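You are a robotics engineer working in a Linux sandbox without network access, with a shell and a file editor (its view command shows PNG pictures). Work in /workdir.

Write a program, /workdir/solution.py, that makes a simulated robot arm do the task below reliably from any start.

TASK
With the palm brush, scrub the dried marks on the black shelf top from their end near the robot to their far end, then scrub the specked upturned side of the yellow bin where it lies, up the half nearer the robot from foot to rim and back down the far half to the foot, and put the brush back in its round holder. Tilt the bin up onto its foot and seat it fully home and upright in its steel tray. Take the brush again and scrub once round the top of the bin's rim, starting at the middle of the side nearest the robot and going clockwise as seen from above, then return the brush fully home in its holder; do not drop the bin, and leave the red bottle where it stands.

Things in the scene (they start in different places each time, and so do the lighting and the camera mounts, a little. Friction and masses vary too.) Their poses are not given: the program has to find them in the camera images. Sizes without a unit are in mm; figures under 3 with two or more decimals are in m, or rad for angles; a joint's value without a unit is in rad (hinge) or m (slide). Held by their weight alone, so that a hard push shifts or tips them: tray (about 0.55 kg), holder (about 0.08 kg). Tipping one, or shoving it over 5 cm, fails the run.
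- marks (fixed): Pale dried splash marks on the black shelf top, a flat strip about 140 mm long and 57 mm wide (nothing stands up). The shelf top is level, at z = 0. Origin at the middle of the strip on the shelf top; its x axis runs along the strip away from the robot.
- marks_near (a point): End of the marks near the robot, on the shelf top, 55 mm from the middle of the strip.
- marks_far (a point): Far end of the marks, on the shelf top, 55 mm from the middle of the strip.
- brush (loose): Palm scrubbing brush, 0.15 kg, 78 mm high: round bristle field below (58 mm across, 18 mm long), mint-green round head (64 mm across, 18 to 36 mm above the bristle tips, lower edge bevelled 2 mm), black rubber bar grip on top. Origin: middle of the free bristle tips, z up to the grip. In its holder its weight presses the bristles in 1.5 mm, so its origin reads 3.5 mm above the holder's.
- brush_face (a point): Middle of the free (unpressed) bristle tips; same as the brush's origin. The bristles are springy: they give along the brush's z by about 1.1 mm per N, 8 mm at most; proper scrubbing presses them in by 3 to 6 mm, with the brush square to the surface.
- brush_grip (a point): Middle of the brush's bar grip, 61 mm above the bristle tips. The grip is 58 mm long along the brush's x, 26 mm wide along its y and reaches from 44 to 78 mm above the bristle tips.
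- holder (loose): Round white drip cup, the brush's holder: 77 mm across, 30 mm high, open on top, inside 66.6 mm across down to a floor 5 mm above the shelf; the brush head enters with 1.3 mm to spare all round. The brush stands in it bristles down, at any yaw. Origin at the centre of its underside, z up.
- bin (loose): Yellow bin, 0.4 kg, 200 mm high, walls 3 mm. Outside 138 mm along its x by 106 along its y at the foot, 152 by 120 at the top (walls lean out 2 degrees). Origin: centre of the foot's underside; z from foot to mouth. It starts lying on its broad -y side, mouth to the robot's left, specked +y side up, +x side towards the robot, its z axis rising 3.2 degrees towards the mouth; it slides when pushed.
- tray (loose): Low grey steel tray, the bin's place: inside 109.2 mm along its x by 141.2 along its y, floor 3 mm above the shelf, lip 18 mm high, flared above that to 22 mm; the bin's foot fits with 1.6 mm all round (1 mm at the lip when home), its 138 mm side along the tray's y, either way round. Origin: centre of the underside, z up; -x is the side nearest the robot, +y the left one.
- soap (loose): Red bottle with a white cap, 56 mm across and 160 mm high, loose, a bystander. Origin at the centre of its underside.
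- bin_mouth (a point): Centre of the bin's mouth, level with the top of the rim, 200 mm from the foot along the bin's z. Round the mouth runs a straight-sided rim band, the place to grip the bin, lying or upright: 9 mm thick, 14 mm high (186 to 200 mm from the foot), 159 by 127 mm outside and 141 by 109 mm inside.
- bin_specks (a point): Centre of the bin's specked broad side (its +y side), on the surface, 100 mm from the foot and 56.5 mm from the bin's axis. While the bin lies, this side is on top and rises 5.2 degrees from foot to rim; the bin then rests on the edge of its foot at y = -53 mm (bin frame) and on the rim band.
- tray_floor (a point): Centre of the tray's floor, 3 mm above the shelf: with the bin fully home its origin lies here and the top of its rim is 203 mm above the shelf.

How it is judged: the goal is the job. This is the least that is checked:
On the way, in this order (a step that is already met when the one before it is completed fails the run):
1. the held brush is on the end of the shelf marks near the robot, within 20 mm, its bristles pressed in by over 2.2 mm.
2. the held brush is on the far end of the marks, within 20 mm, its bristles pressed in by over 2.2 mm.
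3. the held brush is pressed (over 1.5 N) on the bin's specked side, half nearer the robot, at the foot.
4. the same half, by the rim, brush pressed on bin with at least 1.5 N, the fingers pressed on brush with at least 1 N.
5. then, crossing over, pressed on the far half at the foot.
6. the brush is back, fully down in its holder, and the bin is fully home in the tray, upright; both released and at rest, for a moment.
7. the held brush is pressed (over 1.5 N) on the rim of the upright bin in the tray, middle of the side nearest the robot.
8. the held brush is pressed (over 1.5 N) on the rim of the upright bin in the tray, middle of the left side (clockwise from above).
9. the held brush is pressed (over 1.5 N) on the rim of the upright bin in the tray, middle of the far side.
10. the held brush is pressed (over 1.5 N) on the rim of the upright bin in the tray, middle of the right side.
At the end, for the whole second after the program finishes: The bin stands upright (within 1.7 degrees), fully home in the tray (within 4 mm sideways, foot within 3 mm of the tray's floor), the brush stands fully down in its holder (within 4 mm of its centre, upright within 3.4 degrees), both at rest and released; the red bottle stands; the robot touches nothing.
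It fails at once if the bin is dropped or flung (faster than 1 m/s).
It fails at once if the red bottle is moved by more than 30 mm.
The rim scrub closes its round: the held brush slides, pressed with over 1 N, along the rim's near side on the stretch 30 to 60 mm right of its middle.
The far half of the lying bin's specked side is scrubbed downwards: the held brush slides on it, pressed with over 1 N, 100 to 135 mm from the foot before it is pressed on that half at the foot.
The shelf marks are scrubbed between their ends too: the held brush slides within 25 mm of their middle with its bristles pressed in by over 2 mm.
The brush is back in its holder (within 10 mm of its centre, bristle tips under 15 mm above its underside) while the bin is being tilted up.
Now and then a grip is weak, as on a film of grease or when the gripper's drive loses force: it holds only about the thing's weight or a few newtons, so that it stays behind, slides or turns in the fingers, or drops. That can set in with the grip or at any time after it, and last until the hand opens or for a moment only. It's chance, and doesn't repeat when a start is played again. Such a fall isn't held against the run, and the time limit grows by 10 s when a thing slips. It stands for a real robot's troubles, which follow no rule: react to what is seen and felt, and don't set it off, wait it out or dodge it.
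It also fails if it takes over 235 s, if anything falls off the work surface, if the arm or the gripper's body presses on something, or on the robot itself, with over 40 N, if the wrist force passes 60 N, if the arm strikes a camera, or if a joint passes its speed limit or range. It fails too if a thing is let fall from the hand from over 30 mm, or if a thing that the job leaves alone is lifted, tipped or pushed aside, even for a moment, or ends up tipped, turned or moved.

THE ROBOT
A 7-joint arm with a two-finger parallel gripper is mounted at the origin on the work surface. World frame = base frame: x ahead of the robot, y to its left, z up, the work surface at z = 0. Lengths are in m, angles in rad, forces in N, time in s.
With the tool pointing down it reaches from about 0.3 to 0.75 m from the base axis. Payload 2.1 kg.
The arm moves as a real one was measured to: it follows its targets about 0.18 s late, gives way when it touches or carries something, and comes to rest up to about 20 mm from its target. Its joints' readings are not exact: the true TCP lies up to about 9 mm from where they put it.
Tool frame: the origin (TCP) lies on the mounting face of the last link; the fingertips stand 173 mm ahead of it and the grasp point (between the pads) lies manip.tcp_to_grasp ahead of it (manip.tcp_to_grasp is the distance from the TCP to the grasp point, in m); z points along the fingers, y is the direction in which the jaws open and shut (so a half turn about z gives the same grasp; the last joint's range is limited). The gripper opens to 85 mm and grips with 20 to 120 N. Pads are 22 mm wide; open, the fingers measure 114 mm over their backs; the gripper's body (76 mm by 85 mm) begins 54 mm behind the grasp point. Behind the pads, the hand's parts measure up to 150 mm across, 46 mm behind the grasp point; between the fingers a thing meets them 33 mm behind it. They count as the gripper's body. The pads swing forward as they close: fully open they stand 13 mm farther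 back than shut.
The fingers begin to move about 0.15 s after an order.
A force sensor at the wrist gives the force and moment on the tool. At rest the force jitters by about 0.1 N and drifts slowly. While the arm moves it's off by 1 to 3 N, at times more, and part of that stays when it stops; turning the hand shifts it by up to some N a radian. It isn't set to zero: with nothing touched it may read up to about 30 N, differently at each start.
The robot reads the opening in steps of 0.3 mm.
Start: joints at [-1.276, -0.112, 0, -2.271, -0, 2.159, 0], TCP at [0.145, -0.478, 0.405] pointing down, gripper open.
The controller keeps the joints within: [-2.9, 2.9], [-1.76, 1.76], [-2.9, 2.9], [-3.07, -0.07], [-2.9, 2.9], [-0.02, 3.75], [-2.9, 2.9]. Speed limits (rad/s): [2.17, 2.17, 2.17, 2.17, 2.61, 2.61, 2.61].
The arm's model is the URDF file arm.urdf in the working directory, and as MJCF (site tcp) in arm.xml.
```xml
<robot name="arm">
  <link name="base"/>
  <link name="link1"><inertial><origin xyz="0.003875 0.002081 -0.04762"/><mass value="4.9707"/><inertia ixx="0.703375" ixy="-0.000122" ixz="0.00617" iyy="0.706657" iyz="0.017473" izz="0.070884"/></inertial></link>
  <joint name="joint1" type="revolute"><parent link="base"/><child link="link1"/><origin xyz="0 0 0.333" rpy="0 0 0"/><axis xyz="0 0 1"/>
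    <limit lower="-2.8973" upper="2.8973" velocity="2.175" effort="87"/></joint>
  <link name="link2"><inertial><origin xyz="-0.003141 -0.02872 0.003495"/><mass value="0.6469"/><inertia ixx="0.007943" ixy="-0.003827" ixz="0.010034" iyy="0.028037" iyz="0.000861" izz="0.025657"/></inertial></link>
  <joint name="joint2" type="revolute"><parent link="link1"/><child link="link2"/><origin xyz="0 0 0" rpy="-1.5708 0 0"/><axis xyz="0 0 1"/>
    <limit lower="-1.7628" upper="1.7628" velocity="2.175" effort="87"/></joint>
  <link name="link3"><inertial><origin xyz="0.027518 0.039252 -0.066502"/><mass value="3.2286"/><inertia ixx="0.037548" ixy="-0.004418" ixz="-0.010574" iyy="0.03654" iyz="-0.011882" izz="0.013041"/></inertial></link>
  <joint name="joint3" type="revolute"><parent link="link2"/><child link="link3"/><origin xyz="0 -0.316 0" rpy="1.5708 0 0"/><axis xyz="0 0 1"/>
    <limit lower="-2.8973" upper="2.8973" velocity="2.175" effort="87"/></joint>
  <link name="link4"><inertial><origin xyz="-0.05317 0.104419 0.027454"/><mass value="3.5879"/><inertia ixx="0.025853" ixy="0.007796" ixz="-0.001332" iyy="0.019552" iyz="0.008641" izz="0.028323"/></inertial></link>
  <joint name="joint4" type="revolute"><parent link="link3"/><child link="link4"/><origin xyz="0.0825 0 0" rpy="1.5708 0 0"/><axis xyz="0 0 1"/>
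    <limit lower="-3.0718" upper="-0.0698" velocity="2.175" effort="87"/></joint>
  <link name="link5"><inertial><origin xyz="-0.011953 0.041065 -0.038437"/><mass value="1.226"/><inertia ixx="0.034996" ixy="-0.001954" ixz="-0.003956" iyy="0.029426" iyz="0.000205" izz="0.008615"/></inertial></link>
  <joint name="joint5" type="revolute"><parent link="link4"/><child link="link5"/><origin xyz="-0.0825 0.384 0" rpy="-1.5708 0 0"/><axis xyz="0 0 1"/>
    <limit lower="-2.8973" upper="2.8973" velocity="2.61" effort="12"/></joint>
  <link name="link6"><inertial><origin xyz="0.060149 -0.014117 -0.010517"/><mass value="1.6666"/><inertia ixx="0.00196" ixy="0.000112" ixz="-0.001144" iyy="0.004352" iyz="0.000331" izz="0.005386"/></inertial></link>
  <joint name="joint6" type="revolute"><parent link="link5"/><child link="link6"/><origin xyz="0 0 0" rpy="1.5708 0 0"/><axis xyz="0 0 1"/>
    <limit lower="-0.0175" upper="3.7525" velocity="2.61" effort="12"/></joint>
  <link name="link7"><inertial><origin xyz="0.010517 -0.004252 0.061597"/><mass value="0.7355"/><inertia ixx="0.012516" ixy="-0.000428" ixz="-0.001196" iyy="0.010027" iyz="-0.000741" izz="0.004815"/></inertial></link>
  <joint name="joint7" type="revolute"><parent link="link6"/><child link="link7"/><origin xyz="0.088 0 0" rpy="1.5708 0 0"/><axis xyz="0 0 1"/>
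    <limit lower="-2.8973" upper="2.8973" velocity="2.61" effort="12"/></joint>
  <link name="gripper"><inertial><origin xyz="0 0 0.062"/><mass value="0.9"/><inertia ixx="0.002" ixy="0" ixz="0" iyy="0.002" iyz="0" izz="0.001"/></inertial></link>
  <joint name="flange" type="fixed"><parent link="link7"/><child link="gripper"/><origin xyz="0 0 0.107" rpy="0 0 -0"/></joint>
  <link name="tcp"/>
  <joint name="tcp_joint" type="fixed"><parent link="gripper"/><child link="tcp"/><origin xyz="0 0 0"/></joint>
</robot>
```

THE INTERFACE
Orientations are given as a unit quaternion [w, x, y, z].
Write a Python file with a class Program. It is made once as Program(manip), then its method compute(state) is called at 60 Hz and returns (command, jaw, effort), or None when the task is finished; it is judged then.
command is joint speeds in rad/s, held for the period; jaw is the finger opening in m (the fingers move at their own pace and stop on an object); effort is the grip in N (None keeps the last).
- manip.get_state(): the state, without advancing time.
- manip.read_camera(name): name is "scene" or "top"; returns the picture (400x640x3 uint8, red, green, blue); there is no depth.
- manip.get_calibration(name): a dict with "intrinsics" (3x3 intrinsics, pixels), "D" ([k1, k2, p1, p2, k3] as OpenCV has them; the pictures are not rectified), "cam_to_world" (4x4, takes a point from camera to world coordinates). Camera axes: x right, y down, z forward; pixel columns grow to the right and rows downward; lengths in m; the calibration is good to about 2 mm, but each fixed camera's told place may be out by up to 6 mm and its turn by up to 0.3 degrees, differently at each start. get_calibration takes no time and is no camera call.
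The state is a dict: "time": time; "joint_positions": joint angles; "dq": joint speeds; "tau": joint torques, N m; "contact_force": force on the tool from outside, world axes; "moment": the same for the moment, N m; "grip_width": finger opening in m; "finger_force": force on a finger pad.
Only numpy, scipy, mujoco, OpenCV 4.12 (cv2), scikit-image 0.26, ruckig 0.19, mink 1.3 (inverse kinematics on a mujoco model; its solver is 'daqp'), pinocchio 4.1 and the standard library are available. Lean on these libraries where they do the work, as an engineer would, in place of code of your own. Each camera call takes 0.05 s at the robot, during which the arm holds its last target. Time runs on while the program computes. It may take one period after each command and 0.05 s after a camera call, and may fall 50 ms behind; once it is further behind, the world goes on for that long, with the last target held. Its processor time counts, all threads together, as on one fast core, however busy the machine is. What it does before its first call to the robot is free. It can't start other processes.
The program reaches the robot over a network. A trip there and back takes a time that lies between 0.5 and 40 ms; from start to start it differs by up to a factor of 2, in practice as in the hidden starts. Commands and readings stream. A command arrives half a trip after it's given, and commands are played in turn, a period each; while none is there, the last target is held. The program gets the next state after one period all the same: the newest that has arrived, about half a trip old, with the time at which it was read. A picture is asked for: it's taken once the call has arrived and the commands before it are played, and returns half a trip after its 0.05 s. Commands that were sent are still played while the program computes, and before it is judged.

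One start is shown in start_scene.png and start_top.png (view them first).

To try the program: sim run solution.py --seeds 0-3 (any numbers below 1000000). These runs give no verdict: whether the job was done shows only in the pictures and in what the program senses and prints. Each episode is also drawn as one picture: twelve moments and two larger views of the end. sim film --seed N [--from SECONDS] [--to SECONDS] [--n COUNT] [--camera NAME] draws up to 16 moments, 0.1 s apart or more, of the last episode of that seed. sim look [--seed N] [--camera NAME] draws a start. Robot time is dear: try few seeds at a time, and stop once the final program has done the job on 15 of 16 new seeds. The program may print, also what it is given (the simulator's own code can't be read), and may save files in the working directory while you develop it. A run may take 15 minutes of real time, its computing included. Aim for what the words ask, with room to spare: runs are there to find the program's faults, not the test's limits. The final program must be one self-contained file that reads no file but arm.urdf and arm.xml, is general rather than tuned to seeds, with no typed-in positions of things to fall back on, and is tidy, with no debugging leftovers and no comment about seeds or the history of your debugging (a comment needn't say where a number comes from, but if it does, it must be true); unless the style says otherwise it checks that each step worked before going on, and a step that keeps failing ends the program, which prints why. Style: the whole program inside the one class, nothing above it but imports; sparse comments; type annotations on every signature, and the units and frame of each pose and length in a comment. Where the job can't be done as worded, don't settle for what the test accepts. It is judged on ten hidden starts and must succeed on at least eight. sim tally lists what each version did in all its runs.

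```bash
cd /workdir; ls -la; cat arm.xml; sim --help; nproc; python3 --version
```

View /workdir/start_scene.png

View /workdir/start_top.png

```text
total 664
drwxr-xr-x  3 agent agent   4096 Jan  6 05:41 .
drwxr-xr-x 23 root  root    4096 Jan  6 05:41 ..
-rw-r--r--  1 agent agent   3558 Jan  1  1970 arm.urdf
-rw-r--r--  1 agent agent   2530 Jan  1  1970 arm.xml
drwxr-xr-x  2 agent agent   4096 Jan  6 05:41 pics
-rw-r--r--  1 agent agent 348624 Jan  1  1970 start_scene.png
-rw-r--r--  1 agent agent 304661 Jan  1  1970 start_top.png
<mujoco model="arm">
  <compiler angle="radian" eulerseq="XYZ"/>
  <worldbody>
    <body name="link1" pos="0 0 0.333" euler="0 0 0">
      <joint name="joint1" axis="0 0 1" range="-2.8973 2.8973" armature="0.0347"/>
      <inertial pos="0.003875 0.002081 -0.04762" mass="4.9707" fullinertia="0.703375 0.706657 0.070884 -0.000122 0.00617 0.017473"/>
      <body name="link2" pos="0 0 0" euler="-1.5708 0 0">
        <joint name="joint2" axis="0 0 1" range="-1.7628 1.7628" armature="0.0878"/>
        <inertial pos="-0.003141 -0.02872 0.003495" mass="0.6469" fullinertia="0.007943 0.028037 0.025657 -0.003827 0.010034 0.000861"/>
        <body name="link3" pos="0 -0.316 0" euler="1.5708 0 0">
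          <joint name="joint3" axis="0 0 1" range="-2.8973 2.8973" armature="0.0958"/>
          <inertial pos="0.027518 0.039252 -0.066502" mass="3.2286" fullinertia="0.037548 0.03654 0.013041 -0.004418 -0.010574 -0.011882"/>
          <body name="link4" pos="0.0825 0 0" euler="1.5708 0 0">
            <joint name="joint4" axis="0 0 1" range="-3.0718 -0.0698" armature="0.032"/>
            <inertial pos="-0.05317 0.104419 0.027454" mass="3.5879" fullinertia="0.025853 0.019552 0.028323 0.007796 -0.001332 0.008641"/>
            <body name="link5" pos="-0.0825 0.384 0" euler="-1.5708 0 0">
              <joint name="joint5" axis="0 0 1" range="-2.8973 2.8973" armature="0.0621"/>
              <inertial pos="-0.011953 0.041065 -0.038437" mass="1.226" fullinertia="0.034996 0.029426 0.008615 -0.001954 -0.003956 0.000205"/>
              <body name="link6" pos="0 0 0" euler="1.5708 0 0">
                <joint name="joint6" axis="0 0 1" range="-0.0175 3.7525" armature="0.0664"/>
                <inertial pos="0.060149 -0.014117 -0.010517" mass="1.6666" fullinertia="0.00196 0.004352 0.005386 0.000112 -0.001144 0.000331"/>
                <body name="link7" pos="0.088 0 0" euler="1.5708 0 0">
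                  <joint name="joint7" axis="0 0 1" range="-2.8973 2.8973" armature="0.021"/>
                  <inertial pos="0.010517 -0.004252 0.061597" mass="0.7355" fullinertia="0.012516 0.010027 0.004815 -0.000428 -0.001196 -0.000741"/>
                  <body name="gripper" pos="0 0 0.107" euler="0 0 -0">
                    <inertial pos="0 0 0.062" mass="0.9" diaginertia="0.002 0.002 0.001"/>
                    <site name="tcp" pos="0 0 0"/>
                  </body>
                </body>
              </body>
            </body>
          </body>
        </body>
      </body>
    </body>
  </worldbody>
</mujoco>usage: sim [-h] {run,look,film,tally} ...

positional arguments:
  {run,look,film,tally}

options:
  -h, --help            show this help message and exit
4
Python 3.13.15
```

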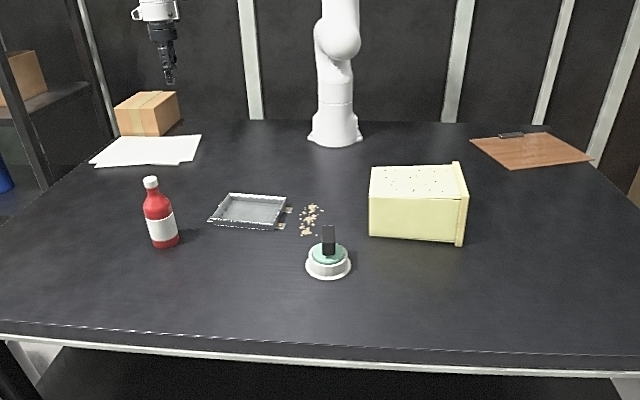

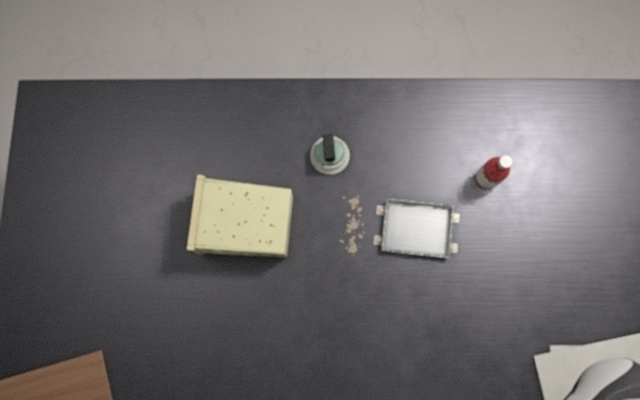

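```bash
cd /workdir; sim run --help; sim look --help; sim film --help; sim tally --help; ls pics; for s in 0 1 2 3; do sim look --seed $s; done; ls pics
```

```bash
cd /workdir; python3 -c "
import cv2
a=cv2.imread('start_top.png')[110:290,170:530]; cv2.imwrite('/tmp/a.png',cv2.resize(a,None,fx=4,fy=4,interpolation=cv2.INTER_CUBIC))
a=cv2.imread('start_scene.png')[140:300,130:490]; cv2.imwrite('/tmp/b.png',cv2.resize(a,None,fx=4,fy=4,interpolation=cv2.INTER_CUBIC))"; pip list 2>/dev/null
```

View /tmp/a.png

View /tmp/b.png

```text
usage: sim run [-h] [--seeds SEEDS] [--film] program

positional arguments:
  program

options:
  -h, --help     show this help message and exit
  --seeds SEEDS
  --film
usage: sim look [-h] [--seed SEED] [--camera CAMERA]

options:
  -h, --help       show this help message and exit
  --seed SEED
  --camera CAMERA
usage: sim film [-h] [--seed SEED] [--from START] [--to STOP] [--n N]
                [--camera CAMERA]

options:
  -h, --help       show this help message and exit
  --seed SEED
  --from START
  --to STOP
  --n N
  --camera CAMERA
usage: sim tally [-h] [program]

positional arguments:
  program

options:
  -h, --help  show this help message and exit
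picture: /workdir/pics/look_1.png
picture: /workdir/pics/look_2.png
picture: /workdir/pics/look_3.png
picture: /workdir/pics/look_4.png
look_1.png
look_2.png
look_3.png
look_4.png
```

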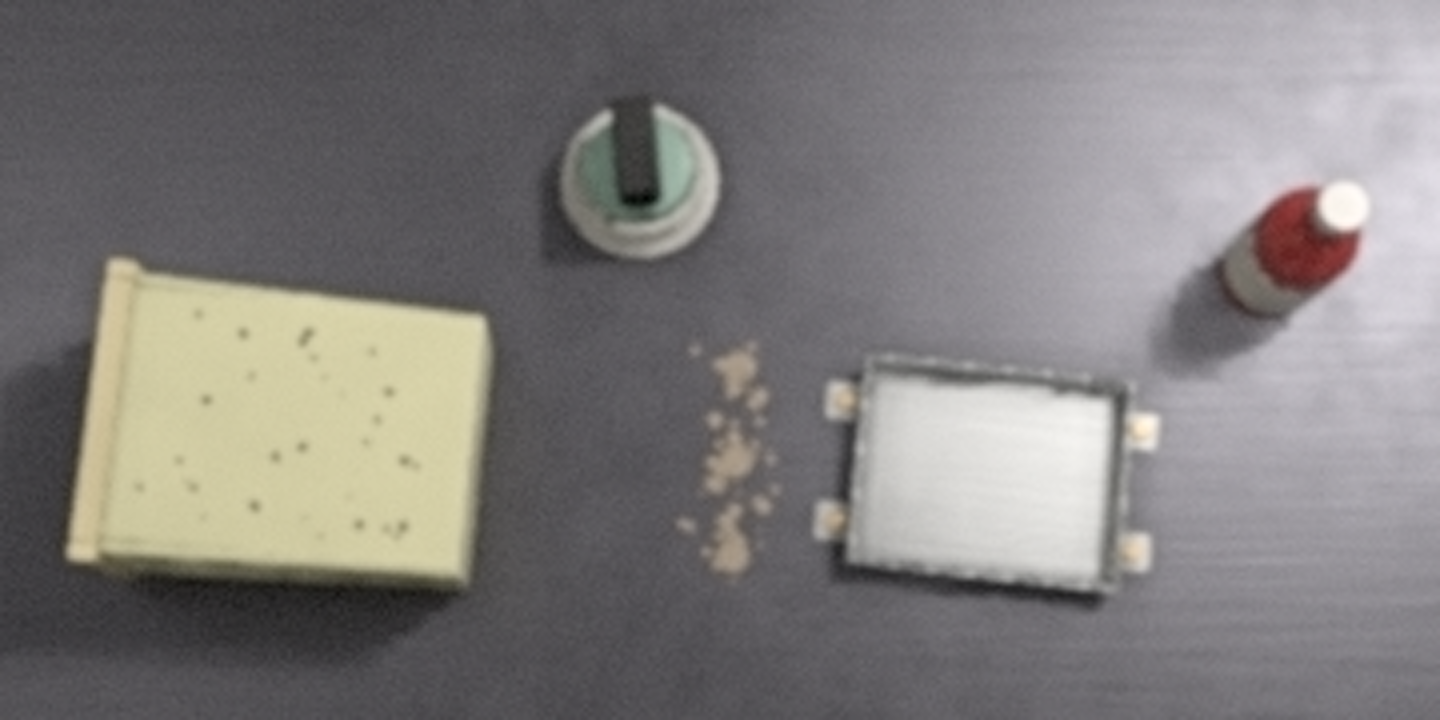

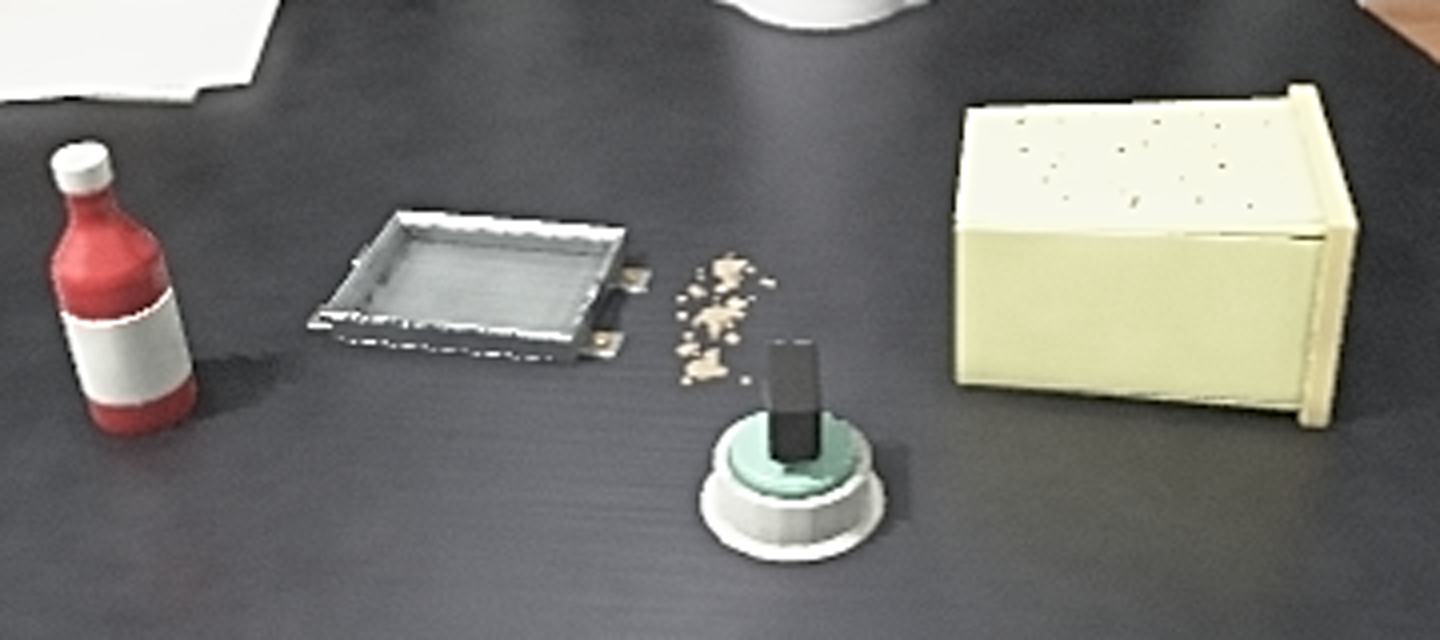

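View /workdir/pics/look_1.png

```bash
cd /workdir; mkdir -p dev data; cat > dev/grab.py <<'E'
import numpy as np, pickle, time, os
class Program:
    def __init__(s, manip):
        s.m=manip
        d={}
        for n in ('scene','top'):
            d[n]=[manip.read_camera(n) for _ in range(3)]; d[n+'_cal']=manip.get_calibration(n)
        d['state']=manip.get_state()
        print([a for a in dir(manip) if not a.startswith('_')], manip.tcp_to_grasp)
        print(d['state'], d['scene_cal'], d['top_cal'])
        pickle.dump(d,open('data/g_%d.pkl'%(time.time()*1000),'wb'))
    def compute(s,state): return None
E
time sim run dev/grab.py --seeds 0-1; ls data
```

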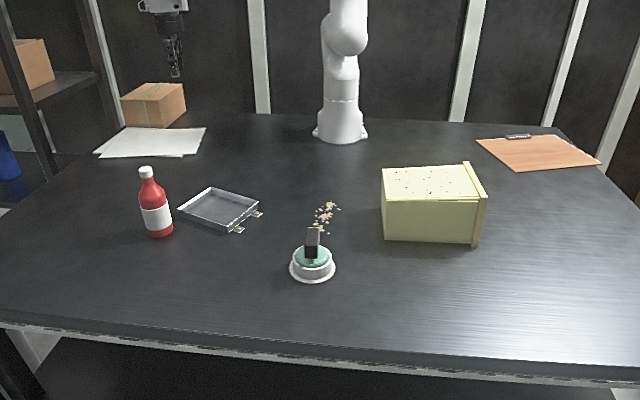

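```text
seed 0: ran (1.67 s)
  peaks (forces smoothed over 0.04 s; joint_speed as a share of its limit): {'wrist_N': 0.07, 'joint_speed': 0.0}
  printed:
    ['PlanningError', 'get_calibration', 'get_state', 'read_camera', 'tcp_to_grasp'] 0.1547
    {'time': 0.375, 'joint_positions': array([-1.27599982e+00, -1.12416240e-01, -2.02754187e-07, -2.27486743e+00,
            1.32187095e-06,  2.15923091e+00,  2.50407427e-07]), 'dq': array([ 2.56657001e-05,  1.14318951e-03, -9.89150878e-05, -1.17295010e-03,
           -9.77989837e-04,  7.91881449e-05, -8.81285565e-04]), 'tau': array([  0.03728194, -26.27674987,  -0.06406134,  22.9873495 ,
             0.60821818,   2.61285045,  -0.02758325]), 'contact_force': array([  9.24679533,  18.02307214, -30.05760404]), 'moment': array([ 0.59620041, -0.00361457,  0.17941219]), 'finger_force': 0.0, 'grip_width': 0.08528} {'intrinsics': array([[398.07040803,   0.        , 320.09174221],
           [  0.        , 398.07040803, 201.62858485],
           [  0.        ,   0.        ,   1.        ]]), 'D': array([-0.05965675,  0.        ,  0.        ,  0.        ,  0.        ]), 'cam_to_world': array([[-0.1066013 ,  0.52841363, -0.84226789,  1.26779568],
           [ 0.99427694,  0.06264697, -0.08653743,  0.06805145],
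           [ 0.00703798, -0.84667254, -0.53206773,  0.54051856],
           [ 0.        ,  0.        ,  0.        ,  1.        ]])} {'intrinsics': array([[538.69478642,   0.        , 333.19056177],
           [  0.        , 538.69478642, 196.38615261],
           [  0.        ,   0.        ,   1.        ]]), 'D': array([-0.03466518,  0.        ,  0.        ,  0.        ,  0.        ]), 'cam_to_world': array([[-0.02545258, -0.9775686 ,  0.20907367,  0.32309874],
           [-0.99967349,  0.0253607 , -0.00312062, -0.01715526],
           [-0.00225164, -0.20908483, -0.97789491,  1.21025921],
           [ 0.        ,  0.        ,  0.        ,  1.        ]])}
seed 1: ran (1.73 s)
  peaks (forces smoothed over 0.04 s; joint_speed as a share of its limit): {'wrist_N': 0.07, 'joint_speed': 0.0}
  printed:
    ['PlanningError', 'get_calibration', 'get_state', 'read_camera', 'tcp_to_grasp'] 0.1547
    {'time': 0.425, 'joint_positions': array([-1.27600054e+00, -1.12415779e-01,  2.19635235e-06, -2.27486926e+00,
            5.59323583e-07,  2.15923145e+00,  9.43116665e-07]), 'dq': array([ 6.59361084e-06, -1.78204634e-04,  8.63223054e-04, -8.49375742e-05,
           -4.42540995e-04, -5.93338497e-04, -7.72529630e-04]), 'tau': array([ 5.18485439e-02, -2.62559883e+01, -6.99008358e-02,  2.29519861e+01,
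            5.90862860e-01,  2.57238237e+00,  1.32382313e-02]), 'contact_force': array([  2.67266173, -17.01072162,  -7.93099758]), 'moment': array([ 0.05396932, -0.00835167,  0.04904856]), 'finger_force': 0.0, 'grip_width': 0.08528} {'intrinsics': array([[398.07040803,   0.        , 320.09174221],
           [  0.        , 398.07040803, 201.62858485],
           [  0.        ,   0.        ,   1.        ]]), 'D': array([-0.05965675,  0.        ,  0.        ,  0.        ,  0.        ]), 'cam_to_world': array([[-0.06477179,  0.50325783, -0.86170539,  1.2705891 ],
           [ 0.99786406,  0.04000372, -0.05164324,  0.04663768],
           [ 0.00848156, -0.86320986, -0.50477401,  0.50214399],
           [ 0.        ,  0.        ,  0.        ,  1.        ]])} {'intrinsics': array([[538.69478642,   0.        , 333.19056177],
           [  0.        , 538.69478642, 196.38615261],
           [  0.        ,   0.        ,   1.        ]]), 'D': array([-0.03466518,  0.        ,  0.        ,  0.        ,  0.        ]), 'cam_to_world': array([[-3.99786154e-02, -9.75386106e-01,  2.16849381e-01,
             3.05592720e-01],
           [-9.99154147e-01,  4.11151750e-02,  7.30327674e-04,
            -6.58271256e-03],
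           [-9.62815170e-03, -2.16636760e-01, -9.76204801e-01,
             1.23131861e+00],
           [ 0.00000000e+00,  0.00000000e+00,  0.00000000e+00,
             1.00000000e+00]])}
2 run
g_1799214165893.pkl
g_1799214165944.pkl

real	0m5.388s
user	0m0.051s
sys	0m0.017s
```

```bash
cd /workdir; rm data/*; cat > dev/grab.py <<'E'
import numpy as np, pickle, time, os
class Program:
    def __init__(s, manip):
        d={}
        for n in ('scene','top'):
            d[n]=[manip.read_camera(n) for _ in range(3)]; d[n+'_cal']=manip.get_calibration(n)
        d['state']=manip.get_state()
        f='data/g_%d.pkl'%(time.time()*1e6)
        print(f)
        pickle.dump(d,open(f,'wb'))
    def compute(s,state): return None
E
sim run dev/grab.py --seeds 0-23 > /tmp/o.txt; python3 - <<'E'
import re,os
t=open('/tmp/o.txt').read()
for s,f in re.findall(r'seed (\d+):.*?(data/g_\d+.pkl)',t,re.S): os.rename(f,'data/s%s.pkl'%s)
import pickle,cv2,numpy as np
for cam,sl in (('top',np.s_[90:310,140:560]),('scene',np.s_[110:330,110:530])):
    ims=[pickle.load(open('data/s%d.pkl'%i,'rb'))[cam][0][sl][...,::-1] for i in range(24)]
    cv2.imwrite('/tmp/%s.png'%cam,np.vstack([np.hstack(ims[i*4:i*4+4]) for i in range(6)]))
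E
ls pics
```

View /tmp/top.png

View /tmp/scene.png

```text
look_1.png
look_2.png
look_3.png
look_4.png
```

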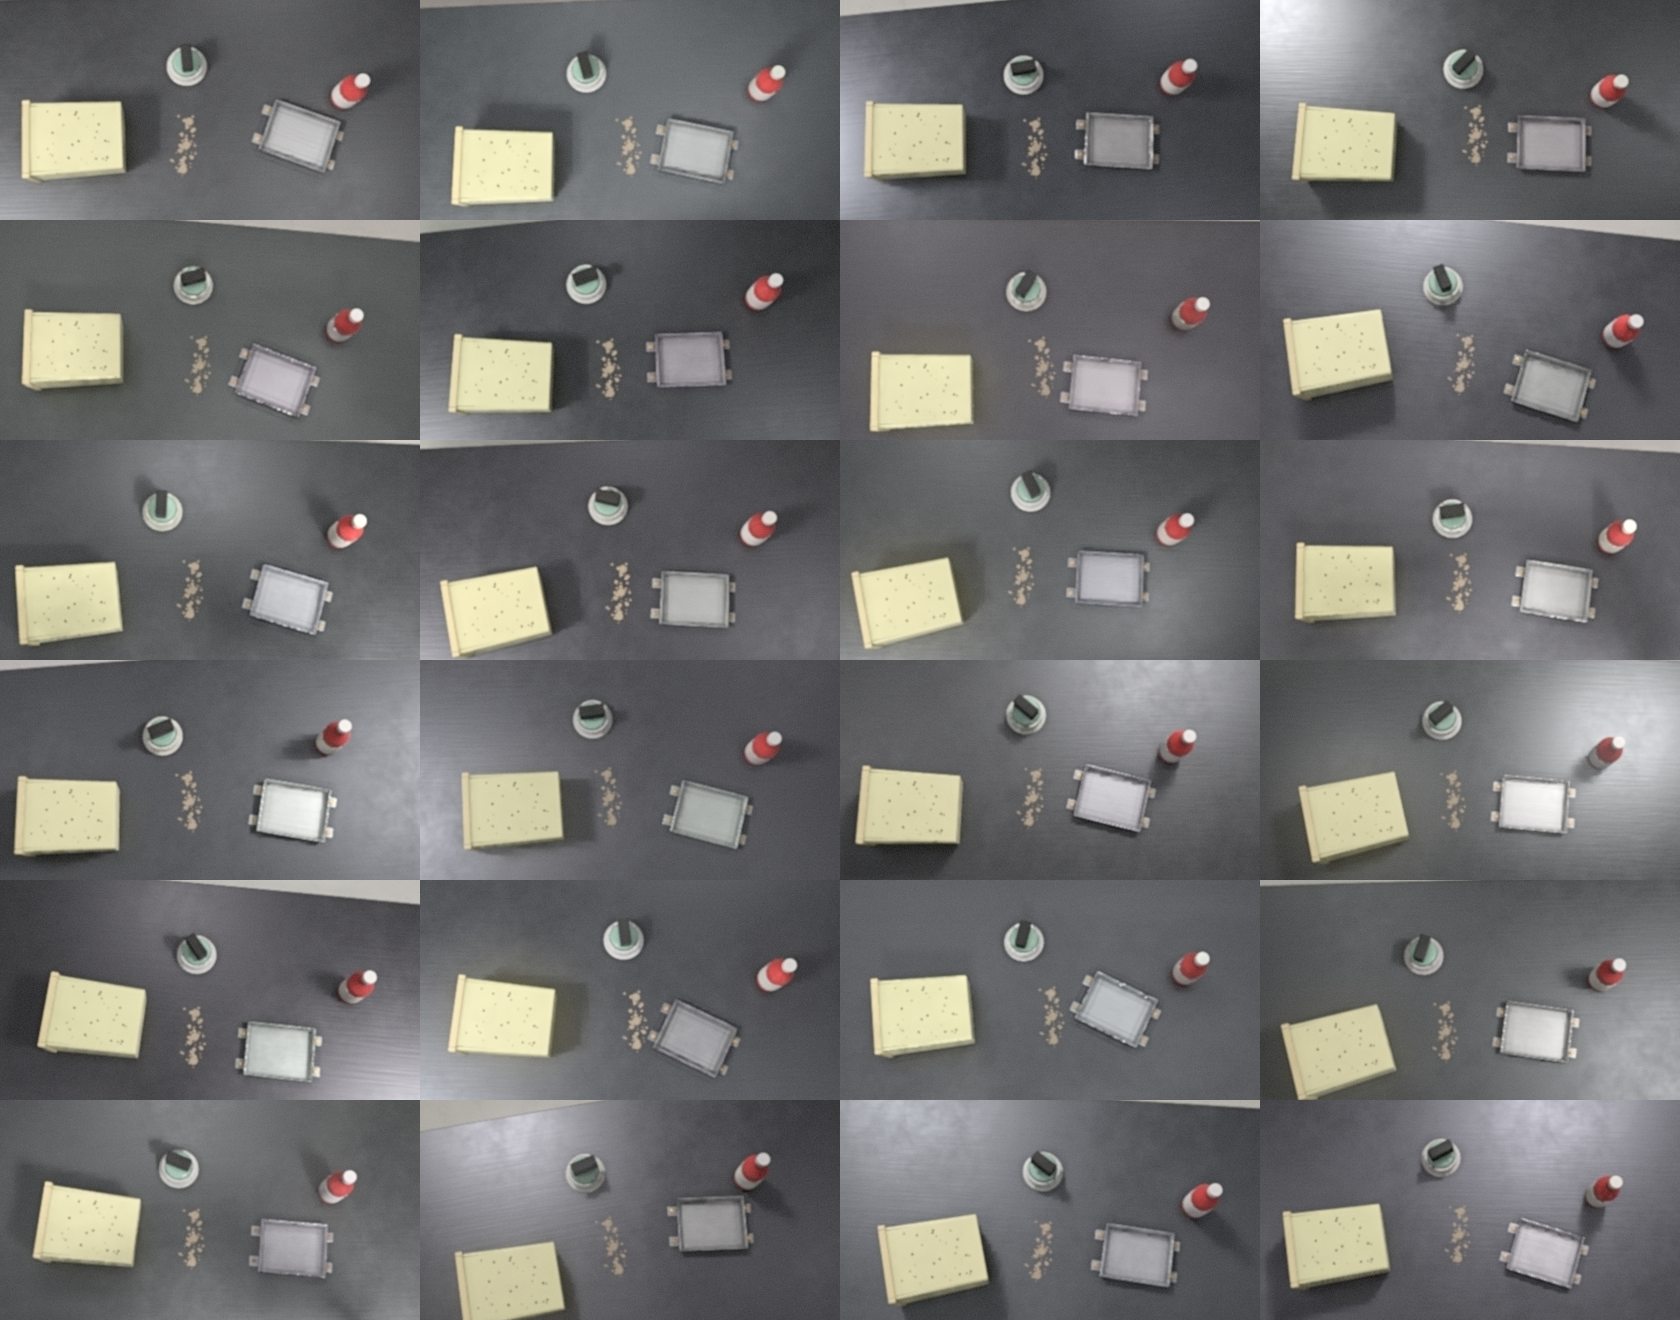

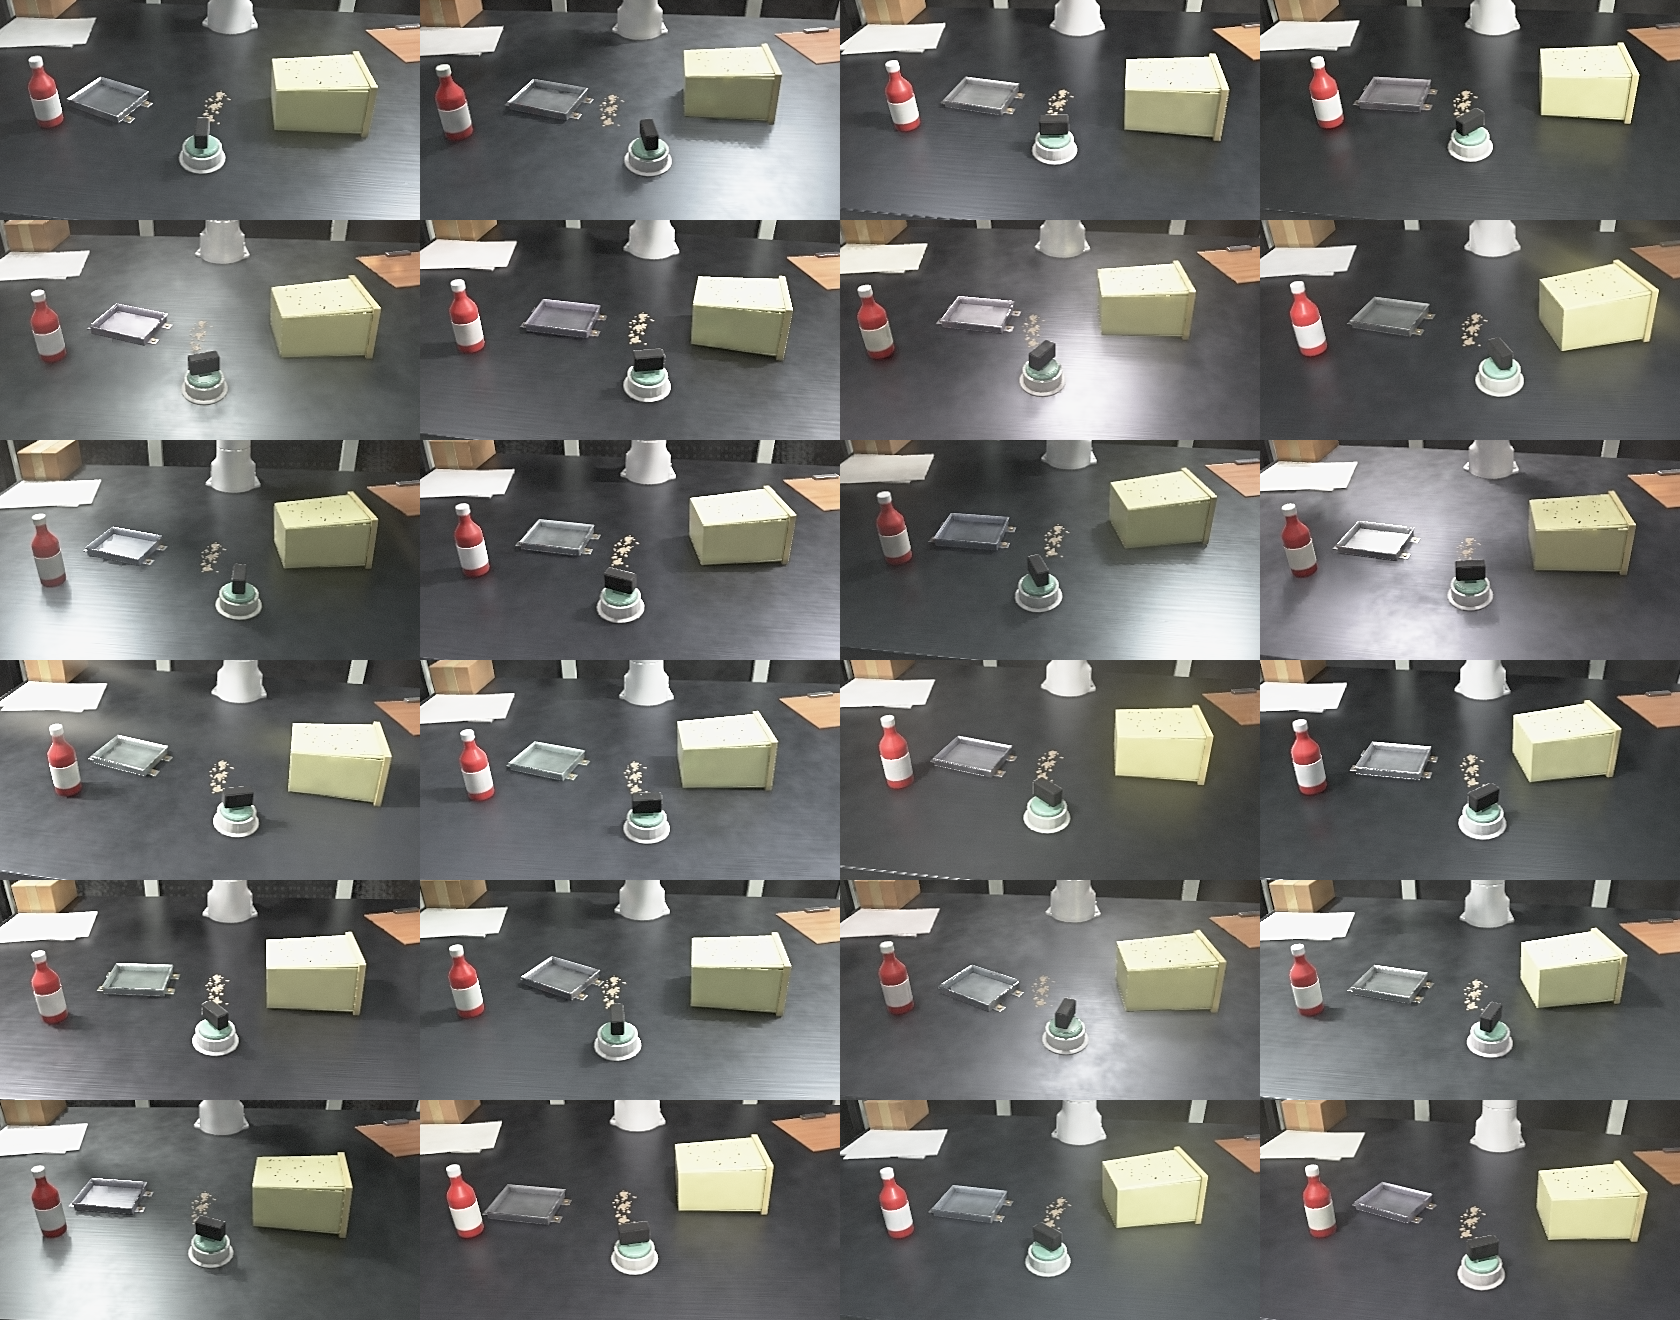

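```bash
cd /workdir; cat > dev/util.py <<'E'
import pickle,cv2,numpy as np
def load(i): return pickle.load(open('/workdir/data/s%d.pkl'%i,'rb'))
def proj(cal,P):
    T=cal['cam_to_world']; p=(P-T[:3,3])@T[:3,:3]; u=p[...,:2]/p[...,2:]
    u=u*(1+cal['D'][0]*(u**2).sum(-1,keepdims=True)); K=cal['intrinsics']
    return u*K[0,0]+K[:2,2]
def ortho(d,cam,x0,x1,y0,y1,z,res):
    X,Y=np.meshgrid(np.arange(x1,x0,-res),np.arange(y1,y0,-res),indexing='ij')
    uv=proj(d[cam+'_cal'],np.stack([X,Y,X*0+z],-1)).astype(np.float32)
    return cv2.remap(np.mean(d[cam],0).astype(np.uint8),uv[...,0],uv[...,1],cv2.INTER_CUBIC)[...,::-1]
E
cd dev; python3 - <<'E'
from util import *
rows=[]
for i in (0,2,5,15,17,21):
    d=load(i)
    rows.append(np.hstack([ortho(d,c,.38,.62,-.32,.08,0.0,.0005) for c in ('top','scene')]))
cv2.imwrite('/tmp/a.png',np.vstack(rows[:3]));cv2.imwrite('/tmp/b.png',np.vstack(rows[3:]))
d=load(0);print([np.std(d[c][0].astype(float)-d[c][1]) for c in ('top','scene')])
E
```

View /tmp/a.png

View /tmp/b.png

```text
[np.float64(2.7490054522415908), np.float64(3.390656344354918)]
```

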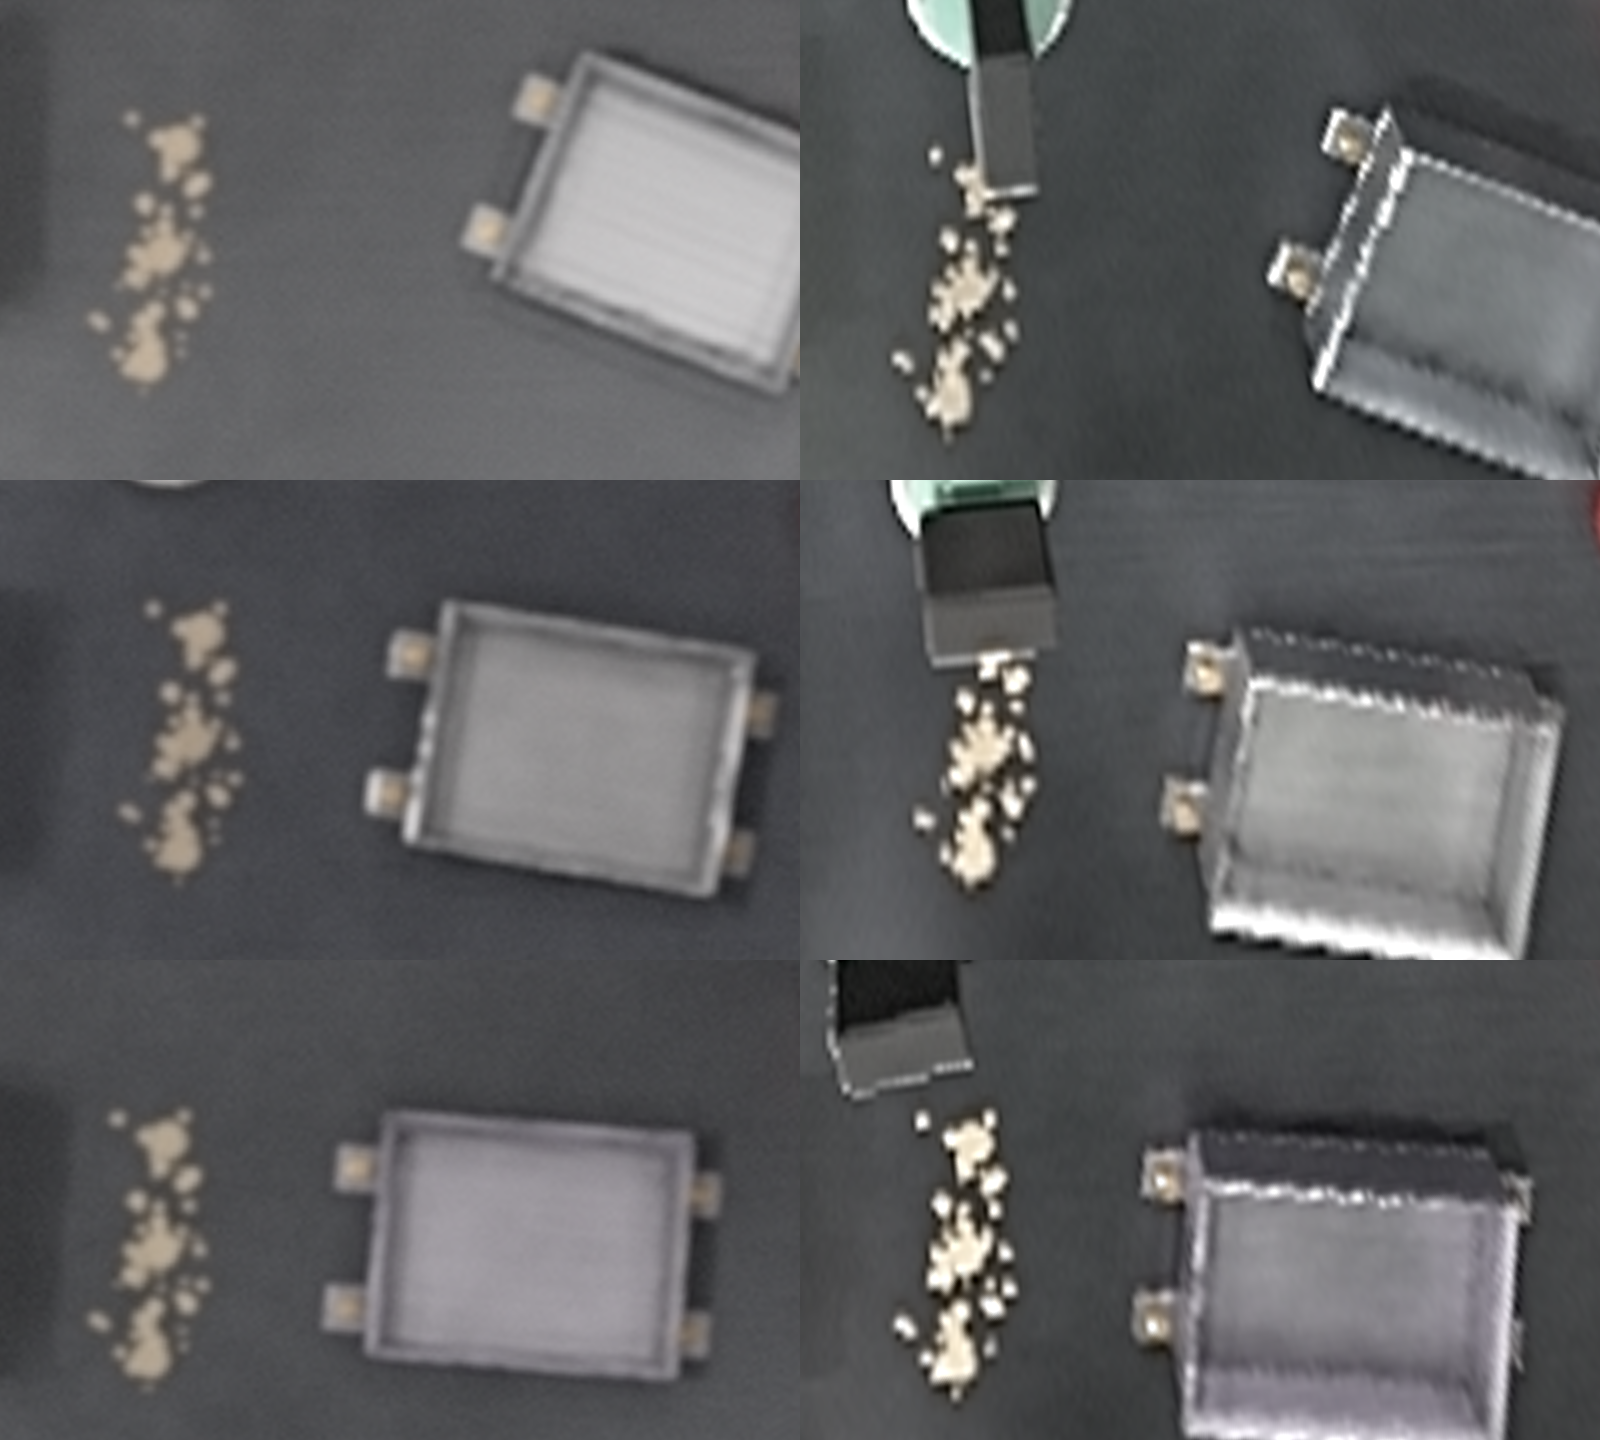

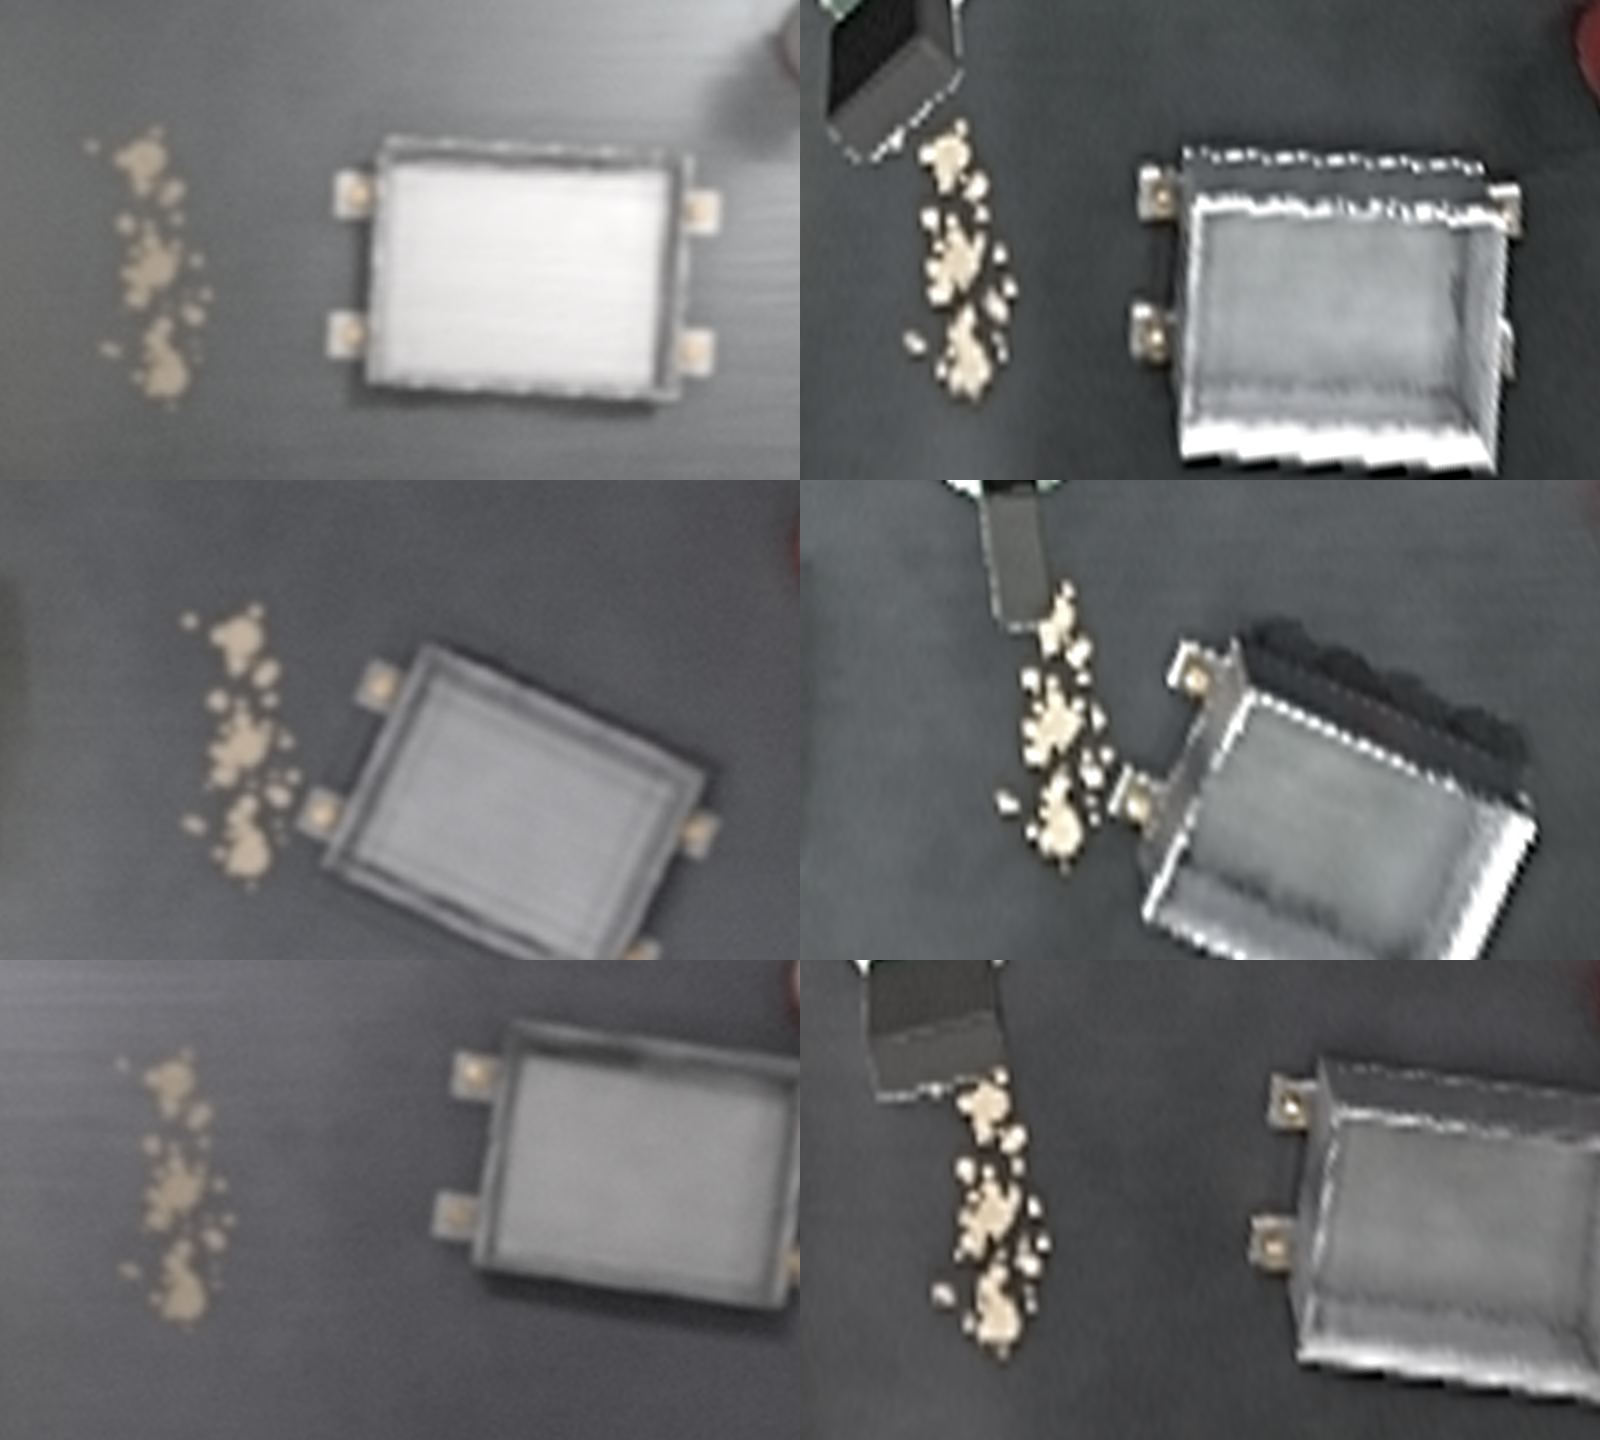

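```bash
cd /workdir; cat > dev/dyn.py <<'E'
import numpy as np, pickle, mujoco
from scipy.spatial.transform import Rotation as Ro
class Program:
    def __init__(s, manip):
        s.m=mujoco.MjModel.from_xml_path('arm.xml'); s.d=mujoco.MjData(s.m); s.manip=manip
        s.qc=manip.get_state()['joint_positions'].copy(); s.log=[]; s.g=s.run(); s.jaw=.085; s.ims=[]
    def fk(s,q):
        s.d.qpos[:]=q; mujoco.mj_kinematics(s.m,s.d); mujoco.mj_comPos(s.m,s.d)
        J=np.zeros((6,7)); mujoco.mj_jacSite(s.m,s.d,J[:3],J[3:],0)
        return s.d.site_xpos[0].copy(), s.d.site_xmat[0].reshape(3,3).copy(), J
    def ik(s,p,R,q):
        q=q.copy()
        for i in range(30):
            a,B,J=s.fk(q); e=np.r_[p-a,Ro.from_matrix(R@B.T).as_rotvec()]
            q+=J.T@np.linalg.solve(J@J.T+1e-5*np.eye(6),e)*(.5 if i<10 else 1)
        return q
    def go(s,q,T,lin=False):
        q0=s.qc.copy(); n=int(T*60)
        for i in range(1,n+1):
            u=i/n; yield q0+(q-q0)*(u if lin else u**3*(10-15*u+6*u*u))
    def run(s):
        R=np.diag([1.,-1,-1]); p=np.array([.5,0,.36])
        q=s.ik(p,R,np.array([0,0,0,-2.2,0,2.2,0]))
        yield from s.go(q,2.5); yield from s.go(q,1.5)
        s.ims.append([s.manip.read_camera(n) for n in ('scene','top')])
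        for dp,T in (([0,0,-.03],3),([0,0,.03],3),([.1,0,0],2.5),([-.1,0,0],2.5),([0,.1,0],2.5),([0,-.1,0],2.5)):
            p=p+dp; q=s.ik(p,R,q); yield from s.go(q,T,True); yield from s.go(q,.8)
        for a in (.03,-.06,1.5,-1.5):
            q=q+np.array([0,0,0,0,0,0,a]); yield from s.go(q,2,abs(a)<1); yield from s.go(q,.7)
        s.jaw=0; yield from s.go(q,1.5)
        s.ims.append([s.manip.read_camera(n) for n in ('scene','top')])
        s.jaw=.085; yield from s.go(q,1.5)
    def compute(s,st):
        try: q=next(s.g)
        except StopIteration:
            pickle.dump((s.log,s.ims),open('data/dyn.pkl','wb')); return None
        v=(q-s.qc)*60; s.qc=q; s.log.append(dict(st,qc=q,pc=s.fk(q)[0],p=s.fk(st['joint_positions'])[0]))
        return v,s.jaw,40
E
sim run dev/dyn.py --seeds 0; python3 -c "import matplotlib; print(matplotlib.__version__)"
```

```text
seed 0: ran (40.16 s)
  peaks (forces smoothed over 0.04 s; joint_speed as a share of its limit): {'wrist_N': 1.03, 'joint_speed': 0.53}
seed 0 drawn, picture: /workdir/pics/film_27_0.png
1 run
Traceback (most recent call last):
  File "<string>", line 1, in <module>
    import matplotlib; print(matplotlib.__version__)
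    ^^^^^^^^^^^^^^^^^
ModuleNotFoundError: No module named 'matplotlib'
```

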